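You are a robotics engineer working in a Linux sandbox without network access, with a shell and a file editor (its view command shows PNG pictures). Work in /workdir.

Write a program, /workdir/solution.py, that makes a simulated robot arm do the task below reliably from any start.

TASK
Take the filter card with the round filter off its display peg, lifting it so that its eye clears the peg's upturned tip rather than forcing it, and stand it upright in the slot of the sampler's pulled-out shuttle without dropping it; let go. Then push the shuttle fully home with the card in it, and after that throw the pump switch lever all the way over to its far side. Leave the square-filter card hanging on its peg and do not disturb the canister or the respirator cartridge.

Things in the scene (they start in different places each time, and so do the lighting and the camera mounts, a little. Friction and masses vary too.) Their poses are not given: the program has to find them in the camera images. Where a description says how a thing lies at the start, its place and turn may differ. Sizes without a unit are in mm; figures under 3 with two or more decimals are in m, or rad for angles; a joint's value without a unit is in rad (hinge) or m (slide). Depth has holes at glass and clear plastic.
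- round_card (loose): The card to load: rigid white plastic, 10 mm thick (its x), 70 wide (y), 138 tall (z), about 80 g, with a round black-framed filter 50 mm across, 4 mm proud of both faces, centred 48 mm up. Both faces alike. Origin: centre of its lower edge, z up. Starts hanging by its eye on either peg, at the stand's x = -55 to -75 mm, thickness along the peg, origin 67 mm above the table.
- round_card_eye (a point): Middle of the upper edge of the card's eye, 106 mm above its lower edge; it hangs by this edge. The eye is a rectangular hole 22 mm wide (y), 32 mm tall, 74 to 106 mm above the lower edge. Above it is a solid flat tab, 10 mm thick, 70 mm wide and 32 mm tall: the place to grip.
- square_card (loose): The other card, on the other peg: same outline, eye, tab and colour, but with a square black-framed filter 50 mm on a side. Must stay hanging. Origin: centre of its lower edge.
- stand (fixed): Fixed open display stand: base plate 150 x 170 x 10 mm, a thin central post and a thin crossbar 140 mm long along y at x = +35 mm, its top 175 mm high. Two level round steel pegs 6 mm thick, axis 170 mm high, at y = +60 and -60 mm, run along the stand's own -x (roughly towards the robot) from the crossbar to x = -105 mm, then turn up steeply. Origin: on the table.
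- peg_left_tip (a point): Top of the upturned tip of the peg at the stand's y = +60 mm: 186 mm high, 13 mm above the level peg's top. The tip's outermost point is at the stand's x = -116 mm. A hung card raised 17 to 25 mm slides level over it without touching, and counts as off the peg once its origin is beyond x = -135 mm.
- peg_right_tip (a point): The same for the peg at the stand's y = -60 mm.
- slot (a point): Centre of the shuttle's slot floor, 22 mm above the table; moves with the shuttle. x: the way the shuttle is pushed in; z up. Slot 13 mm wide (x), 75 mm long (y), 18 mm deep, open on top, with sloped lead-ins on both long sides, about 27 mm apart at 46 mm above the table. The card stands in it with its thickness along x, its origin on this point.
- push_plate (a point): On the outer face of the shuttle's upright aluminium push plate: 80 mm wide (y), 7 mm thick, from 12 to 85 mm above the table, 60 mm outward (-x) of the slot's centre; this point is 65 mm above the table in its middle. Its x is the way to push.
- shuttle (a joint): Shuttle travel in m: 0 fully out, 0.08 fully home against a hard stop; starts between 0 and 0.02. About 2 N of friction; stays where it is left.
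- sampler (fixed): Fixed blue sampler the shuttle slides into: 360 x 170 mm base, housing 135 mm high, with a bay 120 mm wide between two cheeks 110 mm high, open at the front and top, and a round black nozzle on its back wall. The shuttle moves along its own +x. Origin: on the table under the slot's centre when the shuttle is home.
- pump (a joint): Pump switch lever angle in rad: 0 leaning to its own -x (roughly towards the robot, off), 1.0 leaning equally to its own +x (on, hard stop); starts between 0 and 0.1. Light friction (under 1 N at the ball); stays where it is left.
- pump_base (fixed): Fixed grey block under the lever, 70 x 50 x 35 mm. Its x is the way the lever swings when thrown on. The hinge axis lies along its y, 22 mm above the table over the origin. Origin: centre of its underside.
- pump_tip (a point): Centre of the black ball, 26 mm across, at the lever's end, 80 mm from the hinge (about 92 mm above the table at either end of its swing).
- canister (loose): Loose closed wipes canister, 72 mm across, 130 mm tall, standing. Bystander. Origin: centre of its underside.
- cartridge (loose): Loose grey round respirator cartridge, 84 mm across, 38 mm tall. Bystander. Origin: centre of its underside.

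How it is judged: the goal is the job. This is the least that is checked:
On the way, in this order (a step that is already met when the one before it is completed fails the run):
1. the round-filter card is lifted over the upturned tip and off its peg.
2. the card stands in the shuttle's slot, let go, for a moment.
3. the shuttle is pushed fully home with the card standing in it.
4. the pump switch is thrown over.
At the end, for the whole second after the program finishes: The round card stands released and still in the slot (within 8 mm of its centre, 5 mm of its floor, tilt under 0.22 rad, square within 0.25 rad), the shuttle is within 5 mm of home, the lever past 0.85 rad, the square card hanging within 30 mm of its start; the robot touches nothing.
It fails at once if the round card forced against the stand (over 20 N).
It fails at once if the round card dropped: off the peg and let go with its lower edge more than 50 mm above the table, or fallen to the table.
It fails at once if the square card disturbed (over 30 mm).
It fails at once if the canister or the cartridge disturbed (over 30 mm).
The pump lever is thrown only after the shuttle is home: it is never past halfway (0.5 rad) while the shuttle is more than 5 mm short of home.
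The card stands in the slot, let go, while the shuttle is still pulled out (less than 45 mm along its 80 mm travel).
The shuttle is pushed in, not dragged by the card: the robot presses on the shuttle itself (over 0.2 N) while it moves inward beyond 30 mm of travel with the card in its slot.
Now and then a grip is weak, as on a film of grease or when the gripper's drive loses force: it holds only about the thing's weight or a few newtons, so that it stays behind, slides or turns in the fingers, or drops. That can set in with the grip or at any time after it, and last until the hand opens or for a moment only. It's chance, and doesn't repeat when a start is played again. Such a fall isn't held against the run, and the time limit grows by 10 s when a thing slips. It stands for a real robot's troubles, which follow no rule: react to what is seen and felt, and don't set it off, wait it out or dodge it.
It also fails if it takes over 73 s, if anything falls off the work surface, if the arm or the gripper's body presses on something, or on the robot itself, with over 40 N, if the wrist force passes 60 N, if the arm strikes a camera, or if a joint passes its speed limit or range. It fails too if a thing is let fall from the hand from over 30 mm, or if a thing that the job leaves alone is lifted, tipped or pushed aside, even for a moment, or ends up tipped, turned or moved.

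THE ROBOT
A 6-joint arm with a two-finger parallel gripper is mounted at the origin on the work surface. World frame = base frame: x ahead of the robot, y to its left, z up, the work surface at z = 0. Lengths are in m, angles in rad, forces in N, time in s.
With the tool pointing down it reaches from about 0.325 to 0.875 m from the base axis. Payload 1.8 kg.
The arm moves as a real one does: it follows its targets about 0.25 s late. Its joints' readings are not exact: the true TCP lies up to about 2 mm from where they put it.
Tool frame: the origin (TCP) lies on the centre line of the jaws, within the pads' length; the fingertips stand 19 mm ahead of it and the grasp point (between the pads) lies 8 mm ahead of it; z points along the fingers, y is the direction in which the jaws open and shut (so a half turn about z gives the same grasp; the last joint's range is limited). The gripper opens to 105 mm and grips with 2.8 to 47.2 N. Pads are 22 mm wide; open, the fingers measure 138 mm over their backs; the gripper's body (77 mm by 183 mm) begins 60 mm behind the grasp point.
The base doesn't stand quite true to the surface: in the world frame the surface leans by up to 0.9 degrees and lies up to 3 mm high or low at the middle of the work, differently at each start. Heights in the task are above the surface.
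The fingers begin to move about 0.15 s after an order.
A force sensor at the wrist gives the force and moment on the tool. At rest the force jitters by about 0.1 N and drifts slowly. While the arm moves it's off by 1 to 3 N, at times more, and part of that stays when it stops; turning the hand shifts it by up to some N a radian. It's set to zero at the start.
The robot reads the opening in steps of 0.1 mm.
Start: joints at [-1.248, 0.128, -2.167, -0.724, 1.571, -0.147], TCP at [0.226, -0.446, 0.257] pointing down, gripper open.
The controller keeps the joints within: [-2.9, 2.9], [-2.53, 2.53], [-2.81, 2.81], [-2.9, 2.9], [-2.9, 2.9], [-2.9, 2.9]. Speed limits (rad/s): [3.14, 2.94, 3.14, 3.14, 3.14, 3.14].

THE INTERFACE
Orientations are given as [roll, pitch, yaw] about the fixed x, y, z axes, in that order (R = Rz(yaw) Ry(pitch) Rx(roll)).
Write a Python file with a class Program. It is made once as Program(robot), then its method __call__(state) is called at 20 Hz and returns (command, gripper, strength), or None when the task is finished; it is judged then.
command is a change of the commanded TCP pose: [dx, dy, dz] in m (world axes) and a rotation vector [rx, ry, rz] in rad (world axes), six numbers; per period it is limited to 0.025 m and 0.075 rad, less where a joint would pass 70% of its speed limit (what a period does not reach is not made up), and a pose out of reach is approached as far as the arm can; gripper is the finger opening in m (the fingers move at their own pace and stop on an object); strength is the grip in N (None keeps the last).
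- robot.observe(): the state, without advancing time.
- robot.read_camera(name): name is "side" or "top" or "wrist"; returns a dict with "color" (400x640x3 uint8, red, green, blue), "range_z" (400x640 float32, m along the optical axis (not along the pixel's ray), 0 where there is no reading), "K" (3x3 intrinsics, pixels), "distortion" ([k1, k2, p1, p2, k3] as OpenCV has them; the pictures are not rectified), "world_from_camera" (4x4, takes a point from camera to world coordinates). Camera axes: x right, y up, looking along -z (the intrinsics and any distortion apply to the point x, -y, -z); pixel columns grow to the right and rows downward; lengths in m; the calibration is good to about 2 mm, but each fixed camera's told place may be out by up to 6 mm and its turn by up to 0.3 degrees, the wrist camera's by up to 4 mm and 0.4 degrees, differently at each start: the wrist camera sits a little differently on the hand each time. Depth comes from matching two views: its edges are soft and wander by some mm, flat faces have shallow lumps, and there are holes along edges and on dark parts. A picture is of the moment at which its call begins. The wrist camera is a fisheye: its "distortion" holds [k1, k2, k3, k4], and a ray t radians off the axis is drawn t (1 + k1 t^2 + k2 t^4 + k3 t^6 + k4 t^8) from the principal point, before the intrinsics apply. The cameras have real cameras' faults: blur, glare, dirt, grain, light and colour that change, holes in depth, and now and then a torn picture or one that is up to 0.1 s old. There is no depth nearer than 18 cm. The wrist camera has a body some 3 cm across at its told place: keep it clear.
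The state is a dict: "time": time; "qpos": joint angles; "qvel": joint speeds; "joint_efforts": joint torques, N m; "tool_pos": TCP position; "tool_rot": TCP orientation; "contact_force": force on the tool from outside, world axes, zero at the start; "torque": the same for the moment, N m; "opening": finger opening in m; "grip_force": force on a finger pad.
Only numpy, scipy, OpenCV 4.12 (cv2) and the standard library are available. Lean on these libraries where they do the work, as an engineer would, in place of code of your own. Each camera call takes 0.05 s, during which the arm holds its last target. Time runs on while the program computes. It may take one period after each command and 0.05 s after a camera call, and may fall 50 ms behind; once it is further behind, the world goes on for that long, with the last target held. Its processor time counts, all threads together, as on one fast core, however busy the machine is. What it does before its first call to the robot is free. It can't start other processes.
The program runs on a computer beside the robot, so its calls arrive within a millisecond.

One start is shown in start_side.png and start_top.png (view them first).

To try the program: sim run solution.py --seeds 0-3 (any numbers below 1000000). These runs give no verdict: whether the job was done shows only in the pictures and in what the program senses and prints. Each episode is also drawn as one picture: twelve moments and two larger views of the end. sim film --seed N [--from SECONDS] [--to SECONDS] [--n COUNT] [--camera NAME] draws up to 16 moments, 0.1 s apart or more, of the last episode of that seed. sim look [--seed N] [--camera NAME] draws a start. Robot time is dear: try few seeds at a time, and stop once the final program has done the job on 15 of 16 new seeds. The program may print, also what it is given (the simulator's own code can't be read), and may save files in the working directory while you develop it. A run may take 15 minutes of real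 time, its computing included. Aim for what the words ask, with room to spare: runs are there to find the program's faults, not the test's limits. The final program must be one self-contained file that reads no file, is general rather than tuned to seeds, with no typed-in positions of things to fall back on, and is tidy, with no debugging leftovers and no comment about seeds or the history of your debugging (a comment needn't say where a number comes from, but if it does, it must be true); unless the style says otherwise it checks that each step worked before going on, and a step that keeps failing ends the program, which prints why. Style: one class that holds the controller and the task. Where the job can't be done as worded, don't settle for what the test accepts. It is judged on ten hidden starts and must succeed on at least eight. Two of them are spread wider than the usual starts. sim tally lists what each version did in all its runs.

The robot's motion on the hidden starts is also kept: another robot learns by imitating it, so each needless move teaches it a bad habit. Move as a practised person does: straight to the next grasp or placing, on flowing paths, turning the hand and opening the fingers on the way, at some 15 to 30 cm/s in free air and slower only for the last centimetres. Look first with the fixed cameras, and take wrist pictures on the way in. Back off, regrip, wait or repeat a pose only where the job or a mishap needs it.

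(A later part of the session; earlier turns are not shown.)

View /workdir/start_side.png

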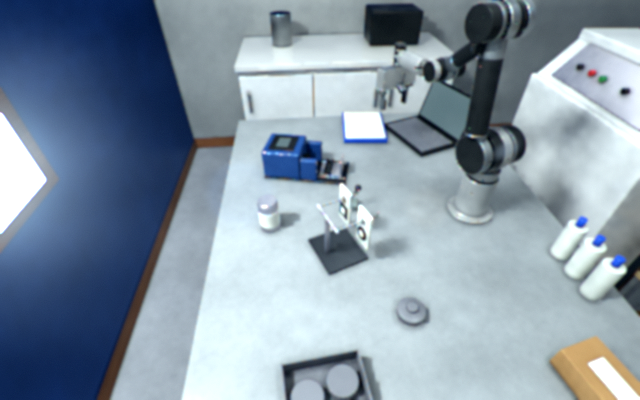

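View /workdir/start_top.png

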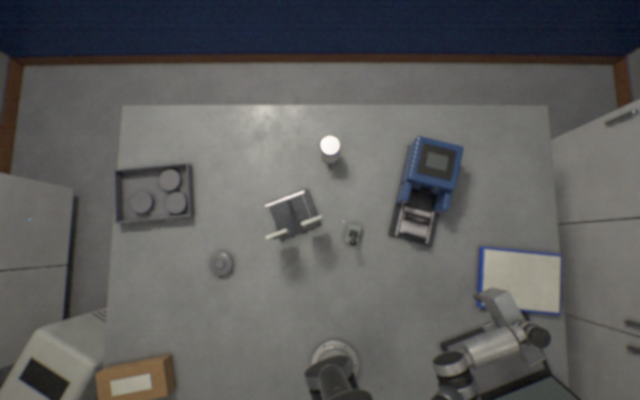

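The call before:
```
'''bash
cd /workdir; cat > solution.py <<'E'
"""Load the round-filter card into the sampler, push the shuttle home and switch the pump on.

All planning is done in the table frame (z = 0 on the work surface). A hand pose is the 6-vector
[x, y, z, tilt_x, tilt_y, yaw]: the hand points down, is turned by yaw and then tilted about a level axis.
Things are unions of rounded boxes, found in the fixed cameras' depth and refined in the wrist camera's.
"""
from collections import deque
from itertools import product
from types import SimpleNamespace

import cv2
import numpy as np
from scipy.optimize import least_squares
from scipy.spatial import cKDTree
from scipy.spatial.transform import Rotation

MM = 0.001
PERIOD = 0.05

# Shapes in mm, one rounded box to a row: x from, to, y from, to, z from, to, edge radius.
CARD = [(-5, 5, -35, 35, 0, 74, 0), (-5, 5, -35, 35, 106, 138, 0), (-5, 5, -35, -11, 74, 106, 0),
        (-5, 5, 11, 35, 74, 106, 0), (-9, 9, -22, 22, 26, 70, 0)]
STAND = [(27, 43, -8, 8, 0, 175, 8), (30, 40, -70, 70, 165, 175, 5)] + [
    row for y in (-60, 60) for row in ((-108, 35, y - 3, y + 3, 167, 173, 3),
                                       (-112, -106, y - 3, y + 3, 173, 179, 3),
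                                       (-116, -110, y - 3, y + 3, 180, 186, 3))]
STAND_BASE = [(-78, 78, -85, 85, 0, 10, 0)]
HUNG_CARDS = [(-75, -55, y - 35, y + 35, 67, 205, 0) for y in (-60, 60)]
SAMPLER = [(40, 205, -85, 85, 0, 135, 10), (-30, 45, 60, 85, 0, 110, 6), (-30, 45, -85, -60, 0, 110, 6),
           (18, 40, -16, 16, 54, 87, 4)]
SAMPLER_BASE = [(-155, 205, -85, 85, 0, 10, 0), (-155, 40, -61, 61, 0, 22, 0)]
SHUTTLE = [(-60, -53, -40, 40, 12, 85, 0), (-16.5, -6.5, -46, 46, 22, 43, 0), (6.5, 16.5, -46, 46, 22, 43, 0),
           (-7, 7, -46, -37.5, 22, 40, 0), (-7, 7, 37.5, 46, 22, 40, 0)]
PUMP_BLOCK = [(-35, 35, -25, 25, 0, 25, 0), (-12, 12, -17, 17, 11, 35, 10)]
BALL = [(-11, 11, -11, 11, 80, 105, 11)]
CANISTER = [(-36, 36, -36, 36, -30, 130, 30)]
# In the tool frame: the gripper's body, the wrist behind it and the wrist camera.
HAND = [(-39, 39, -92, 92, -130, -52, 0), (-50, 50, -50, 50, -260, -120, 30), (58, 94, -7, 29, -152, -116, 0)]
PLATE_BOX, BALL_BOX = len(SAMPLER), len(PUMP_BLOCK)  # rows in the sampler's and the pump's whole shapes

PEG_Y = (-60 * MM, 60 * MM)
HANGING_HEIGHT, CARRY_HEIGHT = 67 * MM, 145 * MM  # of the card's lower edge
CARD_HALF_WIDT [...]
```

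        return tuple(np.round((points[:, :2] - AREA[0]) / GRID).astype(int).T)

    def without(self, points, thing, low, high):
        """The points outside a rectangle (mm) in a thing's frame."""
        flat = self.local(thing.T, points)[:, :2] / MM
        return points[~((flat > low) & (flat < high)).all(axis=1)]

    def table_plane(self, points):
        """Coefficients of z = a x + b y + c for the work surface, or None if too little of it is seen."""
        points = points[self.in_area(points) & (np.abs(points[:, 2]) < 0.025)]
        if len(points) < 100:
            return None
        terms, z = np.c_[points[:, :2], np.ones(len(points))], points[:, 2]
        plane = np.array([0, 0, np.median(z)])
        for tolerance in (8, 6, 4, 4, 3):
            near = np.abs(terms @ plane - z) < tolerance * MM
            plane = np.linalg.lstsq(terms[near], z[near], rcond=None)[0]
        return plane

    def make_view(self, name, shot):
        """What stands on the table in one picture. The camera's told pose is levelled on the table itself."""
        points, clear = self.depth_points(name, shot)
        told = np.linalg.inv(self.world_from_table) @ shot["world_from_camera"]
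        plane = self.table_plane(self.apply(told, points[::41]))
        if plane is None:
            return None
        T = told.copy()
        T[:3, :3] = self.frame(rotvec=(-plane[1], plane[0], 0))[:3, :3] @ told[:3, :3]
        T[2, 3] -= plane @ (told[0, 3], told[1, 3], 1)
        height = points @ T[2, :3].astype(np.float32) + T[2, 3]
        raised = (height > 0.007) & (height < 0.4)
        points = self.apply(T, points[raised])
        return SimpleNamespace(points=points[self.in_area(points) & clear[raised]], all_points=points,
                               T=T, told=told, shot=shot)

    def look(self):
        """Take a wrist picture and add it to the recent views."""
        view = self.make_view("wrist", self.robot.read_camera("wrist"))
        if view:
            self.views.append(view)
        return view

    def fit(self, thing, views, freedom, gate=10 * MM, noise=1.5 * MM, count=400):
        """Move a thing onto the depth points within `gate` of it. Returns how many points per view lie on it.

        freedom: how far it may be off along and about its own axes and in its joint (0 holds that fixed).
        """
        shape = thing.shape(thing.joint)
        reach = shape[:, 3:6] + shape[:, 6:] + gate
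        low, high = (shape[:, :3] - reach).min(axis=0), (shape[:, :3] + reach).max(axis=0)
        points, eyes = [np.empty((0, 3))], [np.empty((0, 3))]
        for view in views:
            z = view.points[:, 2]
            near = self.local(thing.T, view.points[(z > thing.heights[0]) & (z < thing.heights[1])])
            points.append(near[((near > low) & (near < high)).all(axis=1)])
            eyes.append(np.broadcast_to(self.local(thing.T, view.T[:3, 3]), points[-1].shape))
        points, eyes = np.vstack(points), np.vstack(eyes)
        chosen = self.rng.permutation(len(points))[:2 * count]
        near = chosen[self.face_distance(shape, points[chosen], eyes[chosen]) < gate]
        if len(near) < 15:
            return 0
        per_view = len(points) * len(near) / len(chosen) / len(views)
        points, eyes = points[near[:count]], eyes[near[:count]]
        freedom = np.array(freedom, float)
        free = np.flatnonzero(freedom)

        def change(x):
            step = np.zeros(7)
            step[free] = x * freedom[free]
            return self.frame(step[:3], step[3:6]), thing.joint + step[6]

        def misfit(x):
            T, joint = change(x)
            boxes = thing.shape(joint) if freedom[6] else shape
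            error = self.face_distance(boxes, self.local(T, points), self.local(T, eyes)) / noise
            return np.r_[np.sqrt(np.log1p(error ** 2)), x]

        result = least_squares(misfit, np.zeros(len(free)), max_nfev=8, ftol=0.002)
        T, thing.joint = change(result.x)
        thing.T = thing.T @ T
        return per_view * np.mean(result.fun[:len(points)] < 1.2)

    def search(self, points, heights, rows, yaws):
        """The pose, and its score, at which the boxes' outline from above best matches a band of heights."""
        seen = np.zeros(AREA_CELLS, np.float32)
        seen[self.cells_of(points[points[:, 2] > heights[0]])] = 1
        seen[self.cells_of(points[points[:, 2] > heights[1]])] = -1
        shape = self.boxes(rows)
        shape = shape[shape[:, 2] + shape[:, 5] + shape[:, 6] > heights[0]] * (1, 1, 0, 1, 1, 0, 1)
        size = int((np.hypot(*(np.abs(shape[:, :2]) + shape[:, 3:5]).T) + shape[:, 6]).max() / GRID) + 7
        cells = np.mgrid[-size:size + 1, -size:size + 1, :1].reshape(3, -1).T * GRID
        gap = self.distance(shape, cells).reshape(2 * size + 1, -1)
        inside, around = gap < 4 * MM, (gap > 12 * MM) & (gap < 30 * MM)
        template = (inside / inside.sum() - around / around.sum()).astype(np.float32)
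        matches = []
        for yaw in yaws:
            turned = cv2.warpAffine(template, cv2.getRotationMatrix2D((size, size), np.degrees(yaw), 1), template.shape)
            _, score, _, (column, row) = cv2.minMaxLoc(cv2.filter2D(seen, -1, turned, borderType=cv2.BORDER_CONSTANT))
            matches.append((score, row, column, yaw))
        score, row, column, yaw = max(matches)
        return self.frame(np.r_[AREA[0] + np.array([row, column]) * GRID, 0], (0, 0, yaw)), score

    def read_joint(self, thing, views, values, row):
        """Set a thing's joint to the value that puts one of its boxes where something of just that height is seen."""
        points = self.local(thing.T, np.vstack([np.empty((0, 3))] + [view.points for view in views]))
        points = points[(np.abs(points - (0, 0, 0.1)) < (0.15, 0.04, 0.05)).all(axis=1)]
        points = points[::len(points) // 3000 + 1]
        counts = []
        for value in values:
            box = thing.shape(value)[[row]]
            gap = self.distance(box, points)
            overhead = (self.distance(box, points - (0, 0, 0.04)) < 2 * MM) & (gap > 0.012)
            counts.append(np.sum(np.abs(gap) < 2 * MM) - 2 * np.sum(overhead))
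        if max(counts) >= 15:
            thing.joint = values[np.argmax(counts)]

    # ------------------------------------------------------------------ finding and tracking the things

    def survey(self):
        """Find the table and the things on it with the fixed cameras. Returns whether that worked."""
        shots = {name: self.robot.read_camera(name) for name in ("top", "side")}
        planes = [self.table_plane(self.apply(shot["world_from_camera"], self.depth_points(name, shot)[0][::41]))
                  for name, shot in shots.items()]
        if any(plane is None for plane in planes):
            return False
        plane, middle = np.mean(planes, axis=0), np.r_[AREA.mean(axis=0), 0]
        # The cameras' own heights are less certain than the table's, so only half of the reading is believed.
        height = np.clip(0.5 * plane @ (middle + (0, 0, 1)), -3 * MM, 3 * MM)
        self.world_from_table = self.frame(middle + (0, 0, height), (plane[1], -plane[0], 0)) @ self.frame(-middle)
        views = self.fixed_views = [self.make_view(name, shot) for name, shot in shots.items()]
        points = np.vstack([view.points for view in views])
        yaws, freedom = np.arange(-1.2, 1.21, 0.12), (0.01, 0.01, 0, 0, 0, 0.1, 0)

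        self.sampler.T, sampler_score = self.search(points, (0.095, 0.16), SAMPLER, yaws)
        self.fit(self.sampler, views, freedom, gate=15 * MM, noise=4 * MM)
        points = self.without(points, self.sampler, (-170, -100), (220, 100))

        loaded_stand = self.thing(lambda _: self.boxes(STAND + HUNG_CARDS), (0.1, 0.22))
        loaded_stand.T, stand_score = self.search(points, (0.15, 0.225), STAND + HUNG_CARDS, yaws)
        self.fit(loaded_stand, views, freedom, gate=15 * MM, noise=4 * MM)
        self.stand.T = loaded_stand.T
        for card, y in zip(self.cards, PEG_Y):
            card.T = self.hanging_frame(-0.065, y)
        points = self.without(points, self.stand, (-125, -105), (80, 105))

        self.canister.T, _ = self.search(points, (0.112, 0.16), CANISTER, [0])
        self.find_pump(views)
        return sampler_score > 0.4 and stand_score > 0.15

    def find_pump(self, views):
        """Find the lever's ball among what is left, then the block beside it. Returns whether that worked."""
        points = np.vstack([view.points for view in views])
        points = self.without(points, self.sampler, (-165, -95), (220, 95))
        points = self.without(points, self.stand, (-90, -100), (80, 100))
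        points = self.without(points, self.canister, (-45, -45), (45, 45))
        ball, score = self.search(points, (0.08, 0.118), BALL, [0])
        offset = self.local(ball, points)
        block = offset[(np.hypot(offset[:, 0], offset[:, 1]) < 0.08) & (np.abs(offset[:, 2] - 0.03) < 0.01)]
        if score < 0.25 or len(block) < 10:
            return False
        x, y, _ = np.median(block, axis=0)
        self.pump.joint = 0.05
        self.pump.T = ball @ self.frame(rotvec=(0, 0, np.arctan2(y, x))) @ self.frame(self.lever_point(0.05) * (-1, 0, 0))
        self.fit(self.pump, views, (0.01, 0.01, 0, 0, 0, 0.3, 0), gate=15 * MM, noise=3 * MM)
        return True

    def track_sampler(self, views):
        self.fit(self.sampler, views, (0.005, 0.005, 0, 0, 0, 0.03, 0.01), gate=12 * MM, count=500)

    def track_pump(self, views):
        self.pump_seen |= self.fit(self.pump, views, (0.005, 0.005, 0, 0, 0, 0.1, 0.05), count=300) > 150

    def track_stand(self, cards):
        """Refine the stand, and then the given cards on its pegs."""
        before = self.stand.T
        self.fit(self.stand, self.views, (0.005, 0.005, 0, 0, 0, 0.03, 0), count=200)
        for card in self.cards:
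            card.T = self.stand.T @ np.linalg.inv(before) @ card.T
        for card in cards:
            self.fit(card, self.views, (0.01, 0.002, 0, 0, 0, 0.05, 0), gate=15 * MM, count=300)

    def judge_filter(self, card, peg_y, view):
        """How much better a black ring matches a hung card's filter than a black square frame does."""
        cell, face = 1.25 * MM, -8 * MM
        down, across = np.mgrid[-24:25, -24:25] * cell
        grid = np.c_[np.full(down.size, face), across.ravel(), FILTER_HEIGHT - down.ravel()]
        rays = self.local(view.T, self.apply(card.T, grid)) * (1, -1, -1)
        pixels = cv2.fisheye.projectPoints(rays[None], np.zeros(3), np.zeros(3), view.shot["K"],
                                           np.array(view.shot["distortion"], float))[0].reshape(49, 49, 2)
        pixels_per_cell = np.c_[pixels[24, 25] - pixels[24, 24], pixels[25, 24] - pixels[24, 24]]
        eye = self.local(card.T, view.T[:3, 3])
        in_picture = rays[:, 2].min() > 0.05 and (pixels > 0).all() and (pixels < (639, 255)).all()
        if not in_picture or eye[0] > -0.07 or np.linalg.norm(pixels_per_cell, -2) < 0.17:
            return 0.0
        grey = cv2.cvtColor(view.shot["color"], cv2.COLOR_RGB2GRAY).astype(np.float32)
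        patch = cv2.remap(grey, pixels.astype(np.float32), None, cv2.INTER_LINEAR)

        # The peg sticks out in front of the filter: leave out the strip that it hides.
        peg = [(-0.06, peg_y, 0.17), (-0.105, peg_y, 0.17), (-0.114, peg_y, 0.186)]
        peg = self.local(card.T, self.apply(self.stand.T, peg))
        hidden = eye + (peg - eye) * (face - eye[0]) / (peg[:, :1] - eye[0])
        mask = np.ones(patch.shape, np.uint8)
        cv2.polylines(mask, [np.int32(np.c_[hidden[:, 1], FILTER_HEIGHT - hidden[:, 2]] / cell + 24.5)], False, 0, 9)

        offsets = np.mgrid[-10:11, -10:11][::-1].reshape(2, -1)
        blur = np.exp(-0.5 * ((pixels_per_cell @ offsets / 1.1) ** 2).sum(axis=0)).reshape(21, 21)
        down, across = np.mgrid[-32:33, -32:33] * cell / MM
        scores = []
        for radius in (np.hypot(down, across), np.maximum(np.abs(down), np.abs(across))):
            ideal = cv2.filter2D(np.clip(np.abs(radius - 20) - 5, 0, 1).astype(np.float32), -1, blur / blur.sum())
            match = cv2.matchTemplate(ideal, patch, cv2.TM_CCOEFF_NORMED, mask=mask)
            scores.append(np.nan_to_num(match, posinf=0).max())
        return scores[0] - scores[1] if max(scores) > 0.65 else 0.0

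    def track_held_card(self, view):
        """Update the card's pose in the hand. Returns whether the card was seen."""
        hand = view.told @ self.camera_from_tool
        self.card.T = hand @ self.held
        seen = self.track_card_edge_on(view) if self.held_by_tab else self.track_card_face_on(view, hand)
        self.held = np.linalg.inv(hand) @ self.card.T
        return seen

    def track_card_edge_on(self, view):
        """Held by its tab, the card shows the camera one long edge and the rim of its filter."""
        points = view.all_points[view.all_points[:, 2] > 0.05]
        points = points[(np.abs(self.local(self.card.T, points) - (0, 0, 0.035)) < (0.013, 0.065, 0.07)).all(axis=1)]
        points = points[self.distance(self.boxes(STAND), self.local(self.stand.T, points)) > 4 * MM]
        if len(points) < 30:
            return False
        x, y, z = self.local(self.card.T, self.rng.permutation(points)[:160]).T
        side = np.sign(self.local(self.card.T, view.T[:3, 3])[1])
        pads, likely = 0.125, np.array([0.003, 0.005, 0.03])

        def gaps(shift, slide, turn):
            across = np.cos(turn) * (y - shift) + np.sin(turn) * (z - slide - pads)
            along = np.cos(turn) * (z - slide - pads) - np.sin(turn) * (y - shift) + pads
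            edge = np.hypot(side * across - CARD_HALF_WIDTH, np.minimum(along, 0))
            above = along - FILTER_HEIGHT
            return edge, np.hypot(np.hypot(across, above) - FILTER_RADIUS, np.minimum(above, 0))

        def misfit(change):
            return np.r_[np.sqrt(np.log1p((np.minimum(*gaps(*change)) / (0.8 * MM)) ** 2)), change / likely]

        grid = np.mgrid[-9:10:3, -27:19:3, -8:9].reshape(3, -1) * np.array([[MM], [MM], [0.03]])
        cost = np.minimum(np.minimum(*gaps(*grid[:, :, None])) / (3 * MM), 1).sum(axis=1)
        start = grid[:, np.argmin(cost + np.linalg.norm(grid.T / likely, axis=1))]
        shift, slide, turn = least_squares(misfit, start, x_scale=(MM, MM, 0.01), max_nfev=12).x
        on_edge, on_rim = (gap < 1.5 * MM for gap in gaps(shift, slide, turn))
        if on_edge.sum() < 20 or (on_rim.sum() < 10 and abs(slide) > 3 * MM):
            return False
        moved = self.frame((np.median(x[on_edge]), shift, slide + pads), (turn, 0, 0)) @ self.frame((0, 0, -pads))
        self.card.T = self.card.T @ moved
        return True

    def track_card_face_on(self, view, hand):
        """Held by its two long edges, the card shows a face and may have swung about the jaws' axis."""
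        pads = hand @ self.frame((0, 0, GRASP_POINT))
        starts = [pads @ self.frame(rotvec=(0, swing, 0)) @ np.linalg.inv(pads) @ self.card.T
                  for swing in (0, -0.15, 0.15, -0.3, 0.3, -0.5, 0.5, -0.7, 0.7)]
        points = view.points[(view.points[:, 2] > 0.05) & (np.linalg.norm(view.points - pads[:3, 3], axis=1) < 0.15)]
        shape = self.boxes(CARD)
        card = self.card_at(max(starts, key=lambda T: np.sum(self.distance(shape, self.local(T, points)) < 4 * MM)))
        if self.fit(card, [view], (0.005, 0.002, 0.002, 0.005, 0.1, 0.005, 0), noise=MM) < 80:
            return False
        self.card.T = card.T
        return True

    def card_is_near(self, starts, freedom):
        """Whether the recent views show the card close to one of the given poses; if so it is moved there."""
        cards = [self.card_at(start) for start in starts]
        counts = [self.fit(card, self.views, freedom, count=200) for card in cards]
        if max(counts) < 80:
            return False
        self.card.T = cards[np.argmax(counts)].T
        return True

    def card_in_slot(self):
        slot = self.slot_frame()
        starts = [slot @ self.frame(rotvec=(0, lean, 0)) for lean in (0, -0.13, 0.13)]
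        if not self.card_is_near(starts, (0.002, 0.003, 0.002, 0.02, 0.1, 0.03, 0)):
            return False
        return self.card.T[2, 2] > np.cos(0.22) and np.linalg.norm(self.local(slot, self.card.T[:3, 3])) < 9 * MM

    def card_on_peg(self):
        starts = [self.hanging_frame(x, self.peg_y) for x in np.arange(-0.105, -0.04, 0.015)]
        return self.card_is_near(starts, (0.01, 0.004, 0, 0, 0, 0.1, 0))

    def known_solids(self, with_pump=True):
        solids = [(self.sampler.T, np.vstack([self.sampler_shape(self.sampler.joint), self.boxes(SAMPLER_BASE)])),
                  (self.stand.T, self.boxes(STAND + STAND_BASE)), (self.other_card.T, self.boxes(CARD))]
        return solids + [(self.pump.T, self.pump_shape(self.pump.joint))] * with_pump

    def obstacle_points(self, solids):
        """Points that fill the given solids, and what else the fixed cameras saw standing on the table."""
        points = np.vstack([view.points[view.points[:, 2] > 0.02] for view in self.fixed_views])
        points = self.without(points, self.sampler, (-175, -105), (225, 105))
        points = self.without(points, self.stand, (-135, -120), (85, 120))
        points = self.without(points, self.pump, (-65, -40), (50, 40))
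        clouds = [points[cKDTree(points).query(points, [10])[0][:, 0] < 0.012]]
        for T, boxes in solids:
            for box in boxes:
                axes = [np.linspace(-half, half, int(2 * half / 0.015) + 2) for half in box[3:6] + box[6]]
                clouds.append(self.apply(T, np.stack(np.meshgrid(*axes), axis=-1).reshape(-1, 3) + box[:3]))
        return np.vstack(clouds)

    def locate_loose_card(self):
        """Find the card among the points that no known thing accounts for, whichever way it lies."""
        points = np.vstack([view.points for view in self.views])
        points = points[np.linalg.norm(points[:, :2] - self.card.T[:2, 3], axis=1) < 0.35]
        for T, boxes in self.known_solids():
            points = points[self.distance(boxes, self.local(T, points)) > 6 * MM]
        points = points[np.isinf(cKDTree(self.obstacle_points([])).query(points, distance_upper_bound=0.012)[0])]
        seen = np.zeros(AREA_CELLS, np.uint8)
        seen[self.cells_of(points)] = 1
        labels = cv2.connectedComponents(seen)[1][self.cells_of(points)]
        eye, best = self.views[-1].T, 0
        for label in np.flatnonzero(np.bincount(labels) > 100 * len(self.views)):
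            face = points[labels == label]
            for _ in range(4):
                centre = face.mean(axis=0)
                axes = np.linalg.svd(face - centre, full_matrices=False)[2]
                off_plane = np.abs((face - centre) @ axes[2])
                face = face[off_plane < max(4 * MM, np.percentile(off_plane, 85))]
            middle, size, angle = cv2.minAreaRect(((face - centre) @ axes[:2].T).astype(np.float32))
            if not (0.09 < max(size) < 0.165 and 0.04 < min(size) < 0.095):
                continue
            angle = np.radians(angle) + (np.pi / 2 if size[1] > size[0] else 0)
            length = np.array([np.cos(angle), np.sin(angle)]) @ axes[:2]
            normal = axes[2] * np.sign(axes[2] @ (eye[:3, 3] - centre))
            for up in (length, -length):
                card = self.card_at(np.eye(4), lowest=0)
                origin = centre + middle @ axes[:2] - 0.069 * up - 0.006 * normal
                card.T[:3] = np.c_[normal, np.cross(up, normal), up, origin]
                count = self.fit(card, [SimpleNamespace(points=face, T=eye)], (0.005, 0.003, 0.005, 0.03, 0.05, 0.05, 0),
                                 gate=0.02, noise=MM, count=1000)
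                if count > max(best, 0.5 * len(face)):
                    best, self.card.T = count, card.T
        return best > 0

    # ------------------------------------------------------------------ motion

    @property
    def tool(self):
        """The measured tool frame."""
        T = self.frame(self.state["tool_pos"], Rotation.from_euler("xyz", self.state["tool_rot"]).as_rotvec())
        return np.linalg.inv(self.world_from_table) @ T

    def force_guard(self, direction, threshold):
        """A test of whether the force against `direction` has risen by `threshold` since now."""
        baseline = np.median(self.forces, axis=0)
        return lambda: (baseline - self.forces[-1]) @ direction > threshold

    def arrived(self, tolerance=2.5 * MM):
        return np.linalg.norm(self.tool[:3, 3] - self.pose[:3]) < tolerance

    def shifted(self, offset):
        return self.pose + np.r_[offset, 0, 0, 0]

    def command(self, pose):
        old, new = (self.world_from_table @ self.hand_frame(p) for p in (self.pose, pose))
        turn = Rotation.from_matrix(new[:3, :3] @ old[:3, :3].T).as_rotvec()
        self.pose, self.command_time = pose, self.state["time"]
        return np.r_[new[:3, 3] - old[:3, 3], turn], self.opening, self.strength

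    def wait(self, seconds, until=None, watch=None):
        """Hold the target for a time, or until a condition is met. Returns whether it was."""
        self.speed = 0.0
        end = self.state["time"] + seconds
        while self.state["time"] < end - 1e-6:
            if until and until():
                return True
            yield self.command(self.pose)
            if watch:
                watch()
        return False

    @staticmethod
    def sample_path(start, legs):
        """Poses along the legs, with rounded corners; the last column counts the legs."""
        knots = np.c_[np.vstack([start] + [leg[0] for leg in legs]), np.arange(len(legs) + 1)]
        lengths = np.linalg.norm(np.diff(knots[:, :3], axis=0), axis=1) + 1e-9
        t = np.linspace(0, 1, 12)[:, None]
        pieces, last = [], knots[0]
        for i in range(1, len(legs)):
            radius = legs[i - 1][2]
            entry = knots[i] + (knots[i - 1] - knots[i]) * min(radius / lengths[i - 1], 1 if i == 1 else 0.5)
            leave = knots[i] + (knots[i + 1] - knots[i]) * min(radius / lengths[i], 0.5)
            corner = (1 - t) ** 2 * entry + 2 * t * (1 - t) * knots[i] + t ** 2 * leave
            pieces += [(last + (entry - last) * t)[:-1], corner[:-1]]
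            last = leave
        path = np.vstack(pieces + [last + (knots[-1] - last) * t])
        return path[np.r_[True, np.diff(path[:, 6]) > 1e-9]]

    def move(self, route, watch=None, every=3, stop=None, through=False):
        """Follow legs of (pose, speed, corner radius). Returns True if stop() ended the move early.

        route: the legs, or a function that gives them anew as the estimates improve.
        watch: called every few periods to use the cameras.
        through: do not brake at the end; the next move takes over the speed and curves away from the heading.
        """
        start, progress, tick = self.pose, 0.0, 0
        lead_in = [(start + self.heading * self.speed * 0.2, self.speed, 1.0)] if self.speed > 0.045 else []
        while not (stop and stop()):
            legs = lead_in + (route() if callable(route) else route)
            path = self.sample_path(start, legs)
            steps = np.diff(path[:, :6], axis=0)
            lengths = np.maximum(np.linalg.norm(steps[:, :3], axis=1), TURN_RADIUS * np.linalg.norm(steps[:, 3:], axis=1)) + 1e-9
            along = np.r_[0, np.cumsum(lengths)]
            here = np.interp(progress, path[:, 6], along)
            i = min(np.searchsorted(along, here, side="right"), len(along) - 1)

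            limits = np.array([leg[1] for leg in legs])[np.minimum(path[:, 6].astype(int), len(legs) - 1)]
            bends = np.linalg.norm(np.diff(steps[:, :3] / lengths[:, None], axis=0), axis=1) + 1e-9
            limits[1:-1] = np.minimum(limits[1:-1], np.sqrt(ACCELERATION * (lengths[1:] + lengths[:-1]) / bends))
            limits[-1] *= through
            braking = np.sqrt(limits[i:] ** 2 + ACCELERATION * (along[i:] - here)).min()

            # A camera call holds the target for a period; the next step makes up for it.
            elapsed = np.clip(self.state["time"] - self.command_time, PERIOD, 2 * PERIOD)
            self.speed = min(self.speed + ACCELERATION * elapsed, legs[min(int(progress), len(legs) - 1)][1], braking)
            self.heading = steps[i - 1] / lengths[i - 1]
            advance = min(max(self.speed, 0.008) * elapsed, MAX_STEP)
            step = np.array([np.interp(here + advance, along, column) for column in path.T[:6]]) - self.pose
            share = 1 / max(1, np.linalg.norm(step[:3]) / MAX_STEP, np.linalg.norm(step[3:]) / MAX_TURN)
            progress = np.interp(here + share * advance, along, path[:, 6])
            yield self.command(self.pose + share * step)
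            if share == 1 and here + advance >= along[-1]:
                self.speed *= through
                return False
            tick += 1
            if watch and tick % every == 0:
                watch()
        return True

    def halt(self):
        """Take the target back to where the lagging hand is, so that it goes no further."""
        self.speed = 0.0
        step = self.tool[:3, 3] - self.pose[:3]
        yield self.command(self.shifted(step * min(1, MAX_STEP / (np.linalg.norm(step) + 1e-9))))

    def press(self, route, touching):
        """Follow a route until touching() is true, and then press no further. Returns whether it became so."""
        if (yield from self.move(route, stop=touching)) or (yield from self.wait(0.45, touching)):
            yield from self.halt()
            return True
        return False

    def rise(self, height, watch=None):
        """Go straight up, and hand over to the next move only once the lagging arm is well on its way."""
        enough = self.tool[2, 3] + 0.4 * height
        yield from self.move([(self.shifted((0, 0, height)), MEDIUM if height < 0.1 else FAST, 0)], watch)
        yield from self.wait(0.6, lambda: self.tool[2, 3] > enough)

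    def grip(self, strength, width):
        """Close the fingers. Returns whether they stopped on something of the given width."""
        def closed():
            gap = self.state["opening"] - width
            return gap < -4 * MM or (gap < 3 * MM and self.state["grip_force"] > 0.5 * strength)

        self.opening, self.strength = 0.0, strength
        yield from self.wait(1.2, closed)
        return abs(self.state["opening"] - width) < 3 * MM

    def release(self, opening):
        gripped = self.state["opening"]
        self.opening = opening
        yield from self.wait(1.0, lambda: self.state["opening"] > gripped + 8 * MM)

    def pusher(self, thing, standoff, depth, turn=0.0, roll=0.0, pitch=0.0):
        """finger_at(x, height): the hand pose for pushing along a thing's x with the back of the leading finger.

        That back is `standoff` behind the given point and the fingertip `depth` below it.
        """
        hand = (self.frame(rotvec=(roll, pitch, 0)) @ self.hand_frame((0, 0, 0, 0, 0, np.pi / 2 + turn))
                @ self.frame((0, -self.opening / 2 - FINGER_THICKNESS - standoff, depth - FINGERTIP)))
        return lambda x, height: self.hand_pose(thing.T @ self.frame((x, 0, height)) @ hand)

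    def push_to_stop(self, route, finger_at_stop):
        """Push with a weakly held finger, which gives way at a hard stop. Returns whether it did so at the right place."""
        self.strength = PUSH_GRIP
        stopped = yield from self.press(route, lambda: self.state["opening"] < self.opening - 2 * MM)
        return stopped and np.linalg.norm(self.pose[:2] - finger_at_stop[:2]) < 9 * MM

    # ------------------------------------------------------------------ task

    def run(self):
        """Each step checks its own result and returns the step that follows from it, or None when all is done."""
        if not any(self.survey() for _ in range(4)):
            raise RuntimeError("the fixed cameras do not show the sampler and the stand")
        told = self.robot.read_camera("wrist")["world_from_camera"]
        self.camera_from_tool = np.linalg.inv(told) @ self.world_from_table @ self.tool
        self.pose = self.hand_pose(self.tool)
        step, tries = self.choose_card, {}
        while step:
            name = step.__name__.replace("_", " ")
            tries[name] = tries.get(name, 0) + 1
            if tries[name] > 4:
                raise RuntimeError(f"'{name}' was tried four times and the job is still not done")
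            step = yield from step()

    def choose_card(self):
        """Head for the front of the stand, looking on the way, until it is plain which filter is round."""
        def watch():
            view = self.look()
            if not view:
                return
            self.overview.append(view)
            self.track_pump([view])
            if np.linalg.norm(view.T[:2, 3] - self.stand.T[:2, 3]) > 0.42:
                self.track_sampler([view])
                return
            self.track_stand(self.cards)
            self.roundness += [self.judge_filter(card, y, view) for card, y in zip(self.cards, PEG_Y)]

        def decided():
            return np.ptp(self.roundness) > 0.6

        for viewpoint in ((-0.19, -0.08, 0.265), (-0.2, 0.0, 0.24), (-0.2, -0.16, 0.24)):
            route = [(self.pose_at_stand(viewpoint), FAST, 0)]
            if (yield from self.move(route, watch, stop=decided)) or (yield from self.wait(0.8, decided, watch)):
                break
        if np.ptp(self.roundness) < 0.25:
            raise RuntimeError("cannot tell the round filter from the square one")
        index = np.argmax(self.roundness)
        self.card, self.other_card, self.peg_y = self.cards[index], self.cards[1 - index], PEG_Y[index]
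        return self.grip_tab

    def grip_tab(self):
        """Take the hung card by its tab, with the fingertips just above the peg."""
        def watch():
            if self.look():
                self.track_stand([self.card])

        def grip_pose(above):
            x, y, _ = self.local(self.stand.T, self.card.T[:3, 3])
            return self.pose_at_stand((x, y, HANGING_HEIGHT + 0.113 + FINGERTIP + above))

        self.opening = NARROW_OPEN
        if np.linalg.norm(self.pose[:2] - grip_pose(0)[:2]) > 8 * MM:
            yield from self.move(lambda: [(grip_pose(0.06), FAST, 0.035), (grip_pose(0.03), 0.1, 0)], watch, through=True)
        blocked = self.force_guard(DOWN, 6)
        yield from self.move([(grip_pose(0), SLOW, 0)], stop=blocked)
        yield from self.wait(0.6, lambda: blocked() or self.arrived(8 * MM))
        if blocked() or not (yield from self.grip(PEG_GRIP, 10 * MM)):
            return self.find_card
        self.held, self.held_by_tab = np.eye(4), True
        self.held[:3] = np.c_[(0, 1, 0), (1, 0, 0), DOWN, self.local(self.tool, self.card.T[:3, 3]) * (1, 0, 1)]
        return self.unhook

    def card_gone(self):
        return self.state["opening"] < (5 * MM if self.held_by_tab else 60 * MM)

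    def unhook(self):
        """Raise the card and draw it level over the peg's tip. If it lags or snags, hang it up again."""
        first_grip = self.held.copy()

        def watch():
            view = self.look()
            if view:
                self.track_held_card(view)

        def card_x():
            return self.local(self.stand.T, (self.tool @ self.held)[:3, 3])[0]

        def along_peg(x):
            return self.shifted(self.stand.T[:3, 0] * (x - self.local(self.stand.T, self.pose[:3])[0]))

        def trouble():
            slid = self.held[2, 3] - first_grip[2, 3]
            return self.card_gone() or snagged() or (slid > 5 * MM and card_x() > -0.098)

        yield from self.rise(0.021, watch)
        snagged = self.force_guard(-self.stand.T[:3, 0], 5)
        if not (yield from self.move([(along_peg(-0.138), 0.08, 0)], watch, every=2, stop=trouble, through=True)):
            return self.stand_in_slot
        yield from self.halt()
        yield from self.move([(along_peg(max(card_x(), -0.075)), SLOW, 0)], stop=self.card_gone)
        yield from self.wait(0.4, self.card_gone, watch)
        if self.card_gone():
            return self.find_card
        raised = np.clip((self.tool @ self.held)[2, 3] - HANGING_HEIGHT - 2 * MM, 0, 0.021)
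        yield from self.press([(self.shifted((0, 0, -raised)), 0.03, 0)], self.force_guard(DOWN, 4))
        yield from self.release(NARROW_OPEN)
        self.card.T = self.hanging_frame(card_x(), self.peg_y)
        self.views.clear()
        return self.grip_tab

    def stand_in_slot(self):
        """Carry the card over the slot, lower it until it stands on the floor, and let go."""
        first_grip, recent, aim = self.held.copy(), deque(maxlen=4), 0.0
        facing = 0 if self.held_by_tab else self.placing_turn

        def watch():
            before, view = self.held.copy(), self.look()
            if not view:
                return
            if self.track_held_card(view):
                # Average out the noise, but follow a real slip at once.
                recent.append(self.held[:3, 3].copy())
                if np.ptp(recent, axis=0).max() < 2.5 * MM:
                    self.held[:3, 3] = np.mean(recent, axis=0)
                if self.held[:3, 2] @ before[:3, 2] > np.cos(0.045):
                    self.held[:3, :3] = before[:3, :3]
                if np.linalg.norm(self.held[:3, 3] - first_grip[:3, 3]) > 6 * MM:
                    self.strength = FIRM_GRIP
            if np.linalg.norm(view.T[:2, 3] - self.slot_frame()[:2, 3]) < 0.3:
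                self.track_sampler(self.views)

        def above_slot(height):
            card = self.slot_frame() @ self.frame((0, aim, height), (0, 0, facing))
            return self.hand_pose(card @ np.linalg.inv(self.held))

        def offset():
            return self.local(self.slot_frame(), (self.tool @ self.held)[:3, 3]) - (0, aim, 0)

        def lined_up():
            return self.card_gone() or (np.abs(offset()[:2]) < (5 * MM, 1.5 * MM)).all()

        def carry_route():
            corners = [(-0.168, self.peg_y - 0.015)] + [(-0.172, -0.09)] * (self.peg_y > 0)
            past_pegs = [(self.pose_at_stand((x, y, CARRY_HEIGHT + first_grip[2, 3])), FAST, 0.08) for x, y in corners]
            return past_pegs * self.held_by_tab + [
                (above_slot(CARRY_HEIGHT - SLOT_FLOOR), FAST, 0.04), (above_slot(0.06), MEDIUM, MM),
                (above_slot(0.035), SLOW, MM), (above_slot(0.022), 0.04, 0)]

        self.strength = CARRY_GRIP if self.held_by_tab else FIRM_GRIP
        yield from self.move(carry_route, watch, stop=self.card_gone, through=True)
        speed, side = 0.035, 0
        for next_aim in (2 * MM, -2.5 * MM, 5.5 * MM, -6 * MM, None):
            if not lined_up():
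                yield from self.move([(above_slot(0.023), SLOW, 0)])
                yield from self.wait(1.0, lined_up, watch)
                speed = CREEP
            self.strength = CARRY_GRIP
            touching = self.force_guard(DOWN, 3.5)
            yield from self.press([(above_slot(0.003), speed, MM), (above_slot(-0.0035), 0.015, 0)],
                                  lambda: touching() or self.card_gone())
            if self.card_gone():
                return self.find_card
            watch()
            if offset()[2] < 7 * MM:
                break
            if next_aim is None:
                raise RuntimeError("the card does not go into the slot")
            # It stands on one of the slot's end walls: lift it and try a little to one side.
            side = side or -np.sign(offset()[1])
            aim, speed = side * next_aim, CREEP
            yield from self.rise(0.01)
            yield from self.move(lambda: [(above_slot(0.028), SLOW, 0)], watch, stop=self.card_gone)
            yield from self.wait(0.3, watch=watch)
        yield from self.release(WIDE_OPEN)
        yield from self.rise(0.04 if self.held_by_tab else 0.08)
        return self.push_shuttle

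    def find_card(self):
        """Look for a card that is not where it should be, from above the place where it was last seen."""
        yield from self.halt()
        self.opening, self.strength = NARROW_OPEN if self.state["opening"] < 0.05 else WIDE_OPEN, CARRY_GRIP
        if self.pose[2] < 0.25:
            yield from self.rise(0.265 - self.pose[2])
        last = self.card.T[:2, 3].copy()
        for offset in ((-0.1, -0.08), (-0.03, -0.18), (-0.1, 0.04)):
            place = last + offset
            place *= max(1, 0.33 / np.hypot(*place))
            yield from self.move([(np.r_[place, 0.27, 0, 0, np.pi / 2], FAST, 0)])
            yield from self.wait(0.5)
            self.views.clear()
            yield from self.wait(0.25, watch=self.look)
            if not self.views:
                continue
            if self.card_on_peg():
                return self.grip_tab
            self.track_sampler(self.views)
            self.card_seated = self.card_in_slot()
            if self.card_seated:
                return self.push_shuttle
            if self.locate_loose_card():
                return self.pick_up_card
        raise RuntimeError("the card is lost from sight")

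    def plan_pick_up(self):
        """A grip across the card's width, slanted so that the hand can both pick it up and stand it in the slot.

        Returns the tool frame in the card's frame, the card's turn in the slot, and whether the tips near the table.
        """
        obstacles, options = self.obstacle_points(self.known_solids()), []
        for slant, height, side, turn in product((0.8, 0.7, 0.9, 0.55, 1.1, 1.3, 1.55), (0.12, 0.1, 0.08), (1, -1), (0, np.pi)):
            approach, jaws = np.array([-np.cos(slant), 0, -np.sin(slant)]), (0, side, 0)
            grip = np.eye(4)
            grip[:3] = np.c_[np.cross(jaws, approach), jaws, approach, (0, 0, height) - GRASP_POINT * approach]
            pick = self.card.T @ grip
            tips = self.apply(pick, list(product((-0.011, 0.011), (-0.055, 0.055), [FINGERTIP])))
            lift = max(0, 2 * MM - tips[:, 2].min())
            pick[2, 3] += lift
            grip = np.linalg.inv(self.card.T) @ pick
            poses = self.hand_pose(pick), self.hand_pose(self.slot_frame() @ self.frame(rotvec=(0, 0, turn)) @ grip)
            if pick[2, 2] < -0.6 and lift < 0.018 and all(self.reachable(pose) for pose in poses):
                gap = min(self.clearance(pose, ACROSS_OPEN, obstacles) for pose in poses)
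                effort = abs(poses[0][5] - self.pose[5]) + abs(poses[1][5] - poses[0][5]) + 5 * abs(slant - 0.8)
                if gap > 4 * MM:
                    options.append((min(gap, 0.015) - 0.0005 * effort, grip, turn, lift > 0))
        if not options:
            raise RuntimeError("the fallen card lies where the hand cannot get at it")
        return max(options, key=lambda option: option[0])[1:]

    def pick_up_card(self):
        grip, self.placing_turn, near_table = self.plan_pick_up()
        card = self.card_at(self.card.T, lowest=0)

        def above(height):
            return self.hand_pose(card.T @ grip) + (0, 0, height, 0, 0, 0)

        def watch():
            if self.look():
                self.fit(card, self.views, (0, 0.002, 0.002, 0.02, 0, 0, 0), noise=MM)

        self.opening, top = ACROSS_OPEN, 0.27 - above(0)[2]
        yield from self.move(lambda: [(above(top), FAST, 0.04), (above(0.08), FAST, MM), (above(0.02), MEDIUM, 0)], watch)
        yield from self.wait(0.8, lambda: self.arrived(4 * MM))
        route = [(above(0.007), 0.03, MM), (above(-0.005 * near_table), 0.008, 0)]
        if (yield from self.press(route, self.force_guard(DOWN, 4))):
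            yield self.command(self.shifted((0, 0, 1.5 * MM)))
        if not (yield from self.grip(FIRM_GRIP, 2 * CARD_HALF_WIDTH)):
            yield from self.release(ACROSS_OPEN)
            return self.find_card
        self.held, self.held_by_tab = np.linalg.inv(grip), False
        self.held[:3, 3] = self.local(self.tool, card.T[:3, 3]) * (1, 0, 1)
        yield from self.rise(0.3 - self.pose[2])
        return self.find_card if self.card_gone() else self.stand_in_slot

    def push_shuttle(self):
        """Push the plate home with the back of one finger; the wide-open jaws keep the hand's body off the card."""
        def at(travel, height=PLATE_TOP):
            return finger_at(travel - TRAVEL - PLATE_OFFSET, height)

        self.opening, standoff = WIDE_OPEN, 0.02
        for pitch in np.arange(0, 0.31, 0.05):  # leaning the hand forward lets the arm reach closer to its base
            finger_at = self.pusher(self.sampler, 0, 0.02, pitch=pitch)
            if self.reachable(at(self.sampler.joint - standoff)):
                break
        else:
            raise RuntimeError("the push plate is out of reach")
        self.views.clear()
        start, top = self.sampler.joint, self.pose[2]
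        route = [(at(start + 0.07, top), FAST, 0.03), (at(start - standoff, max(top - 0.03, 0.165)), FAST, 0.03),
                 (at(start - standoff, 0.14), MEDIUM, 0)]
        yield from self.move(route, self.look, every=2, through=True)
        self.track_sampler(self.views)
        if not (self.card_seated or self.card_in_slot()):
            return self.find_card

        # A gentle first touch and a gentle arrival keep the card from rocking in its slot.
        start = self.sampler.joint
        route = [(at(start - 0.012), MEDIUM, 0.012)]
        if start < 0.05:
            route += [(at(start + 0.013), 0.028, MM), (at(start + 0.02), 0.05, MM), (at(TRAVEL - 0.007), SLOW, MM)]
        if (yield from self.push_to_stop(route + [(at(TRAVEL + 0.014), CREEP, 0)], at(TRAVEL))):
            self.sampler.joint = TRAVEL
        yield from self.move([(at(TRAVEL - 0.02, 0.095), MEDIUM, 0.015), (at(TRAVEL - 0.03, 0.13), FAST, 0)], through=True)
        return self.throw_lever

    def plan_lever_push(self):
        """The least turned and tilted hand that reaches the lever and clears the pump's neighbours."""
        obstacles = self.obstacle_points(self.known_solids(with_pump=False) + [(self.slot_frame(), self.boxes(CARD))])
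        obstacles = obstacles[np.linalg.norm(obstacles[:, :2] - self.pump.T[:2, 3], axis=1) < 0.3]
        best, best_gap = None, 2 * MM
        for angles in sorted(product((0, 0.3, -0.3, 0.6, -0.6), (0, 0.25, -0.25, 0.5, -0.5), (0, 0.15, 0.3)), key=np.linalg.norm):
            finger_at = self.pusher(self.pump, BALL_RADIUS, 0.009, *angles)
            poses = [finger_at(x, self.lever_point(0)[2]) for x in (-0.06, -0.005, 0.05)]
            if self.reachable(poses[0]) and self.reachable(poses[-1]):
                gap = min(self.clearance(pose, self.opening, obstacles) for pose in poses)
                if gap > best_gap + 2 * MM:
                    best, best_gap = finger_at, gap
                if best_gap > 0.018:
                    break
        if best is None:
            raise RuntimeError("the hand cannot get at the pump lever without touching a neighbour")
        return best

    def throw_lever(self):
        """See on the way that the shuttle is home, push the lever's ball to its far stop, and see that it stays."""
        if not (self.pump_seen or self.find_pump(self.overview[::2])):
            raise RuntimeError("the pump switch was not found")
        self.opening = NARROW_OPEN
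        finger_at, seen = self.plan_lever_push(), []
        far, _, height = self.lever_point(1)

        def behind_ball(gap, height):
            return finger_at(self.lever_point(self.pump.joint)[0] - gap, height)

        def watch():
            if self.look():
                seen.append(self.views[-1])
                self.track_pump(self.views)
                if len(seen) == 3:
                    self.read_joint(self.sampler, seen, np.arange(0, 0.09, 2 * MM), PLATE_BOX)
                    self.track_sampler(seen)

        self.views.clear()
        up = self.shifted((0, 0, max(0.2 - self.pose[2], 0)))
        yield from self.move(lambda: [(up, FAST, 0.04), (behind_ball(0.022, 0.19), FAST, 0.05),
                                      (behind_ball(0.02, 0.13), MEDIUM, 0)], watch, through=True)
        if self.sampler.joint < TRAVEL - 3 * MM:
            yield from self.halt()
            yield from self.rise(0.24 - self.pose[2])
            return self.push_shuttle

        route = [(behind_ball(0.014, height), MEDIUM, 0.014), (behind_ball(-0.008, height), 0.05, MM),
                 (finger_at(far - 0.004, height), 0.08, MM), (finger_at(far + 0.016, height), 0.025, 0)]
        if (yield from self.push_to_stop(route, finger_at(far, height))):
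            self.pump.joint = 1.0
        yield from self.move([(finger_at(far - 0.02, height + 0.008), MEDIUM, 0.015), (finger_at(far - 0.03, 0.16), FAST, 0)])
        yield from self.wait(0.15)
        self.views.clear()
        yield from self.wait(0.25, watch=self.look)
        self.read_joint(self.pump, self.views, np.arange(0, 1.15, 0.04), BALL_BOX)
        self.track_pump(self.views)
        return None if self.pump.joint > 0.92 else self.throw_lever
E
sed -i "s/for k in ('slid','plan','travel_seen','strength')/for k in ('strength','pump_seen')/" devtail.py
cat > summ.py <<'E'
import sys; from lib import *
np.set_printoptions(suppress=True,linewidth=220)
for sd in sys.argv[1:]:
    d=run(sd);L=d['log'];ph=[];last=None
    for l in L:
        p=l['phase'].split('/')[0]
        if p!=last: ph.append([p,l['t'],[]]);last=p
        ph[-1][2].append(l)
    print('seed',sd,'round',L[-1]['round'].round(2),'travel %.1f lever %.2f'%(L[-1]['sampler'][1]*1e3,L[-1]['pump'][1]),'q3 %.2f'%min(l['st']['qpos'][2] for l in L),'pumpseen',ph[0][2][-1]['extra']['pump_seen'])
    o=[]
    for p,t,ls in ph[:-1]:
        F=np.array([l['force'] for l in ls]);x='%s@%.1f F%.0f'%(p[:6],t,np.linalg.norm(F-np.median(F,axis=0),axis=1).max())
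        if p in('unhook','stand_in_slot'):
            H=np.array([l['held'][:3,3] for l in ls])*1e3;x+=' d%s'%np.ptp(H,axis=0).round(1)
        if p=='stand_in_slot':
            k=[l for l in ls if 'press' in l['phase']];w=sum(l['phase']=='stand_in_slot/wait' for l in ls)
            if k:
                o_=np.array([(np.linalg.inv(l['sampler'][0])@l['tool']@l['held'])[:3,3] for l in k])*1e3
                x+=' y%.1f z%.1f wait%d halts%d'%(o_[np.argmin(abs(o_[:,2]-40)),1],o_[-1,2],w,sum('halt' in l['phase'] for l in ls))
        if p in('push_shuttle','throw_lever'): x+=' tilt%s'%ls[-1]['pose'][3:5].round(2)
        o.append(x)
    print('    ',' | '.join(o))
E
cat > v.py <<'E'
from off import *
import time
d=run(22);p=prog(d,5);print('IK err',max(abs(p.arm_posture(l['tool'])[0]-l['st']['qpos']).max() for l in d['log']))
# feasibility of pick-ups and of lever pushes over the recorded starts
class R:
    def __init__(s,d): s.d=d
    def read_camera(s,n): return s.d[n][0]
rng=np.random.default_rng(0);ok=n=0;o=[]
for i in range(20):
    p=S.Program(R(load(i)));assert p.survey();p.other_card=p.cards[0];p.card=p.cards[1];p.pose=np.r_[0.4,0,0.27,0,0,1.57];p.opening=0.032
    t=time.process_time();f=p.plan_lever_push();q=f(0,0.09);o.append('%s %.2f %dms'%(q[3:5].round(2),q[5]-1.57-p.yaw_of(p.pump.T),(time.process_time()-t)*1e3))
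    ob=p.obstacle_points(p.known_solids())
    for k in range(12):
        a=p.apply(p.stand.T,(-0.17,-0.05,0));b=p.slot_frame()[:3,3];c=a+(b-a)*rng.uniform(0,1)+rng.normal(0,0.04,3);h=rng.uniform(-np.pi,np.pi)
        up=np.array([np.cos(h),np.sin(h),0]);T=np.eye(4);T[:3]=np.c_[(0,0,1),np.cross(up,(0,0,1)),up,np.r_[c[:2],0.009]-0.069*up]
        if p.distance(p.boxes(S.CARD),p.local(T,ob)).min()<0.008: continue
        p.card.T=T;n+=1
        try: p.plan_pick_up();ok+=1
        except RuntimeError: pass
print(o,ok,n)
E
OMP_NUM_THREADS=1 python3 v.py
```

```text
IK err 0.0003645016428892589
['[0.03 0.15] 0.00 31ms', '[ 0. -0.] 0.00 24ms', '[ 0. -0.] 0.00 26ms', '[-0.28 -0.09] 0.00 27ms', '[ 0. -0.] 0.00 20ms', '[ 0. -0.] 0.00 21ms', '[ 0. -0.] 0.00 21ms', '[0.06 0.14] 0.00 27ms', '[ 0. -0.] 0.00 22ms', '[0.08 0.13] 0.00 31ms', '[ 0.25 -0.02] 0.00 32ms', '[ 0. -0.] 0.00 30ms', '[0.23 0.11] 0.00 32ms', '[ 0. -0.] 0.00 21ms', '[ 0. -0.] 0.00 160ms', '[ 0. -0.] 0.00 19ms', '[ 0. -0.] 0.00 21ms', '[-0.01  0.15] 0.00 28ms', '[0.   0.15] -0.30 36ms', '[ 0. -0.] 0.00 28ms'] 34 103
```

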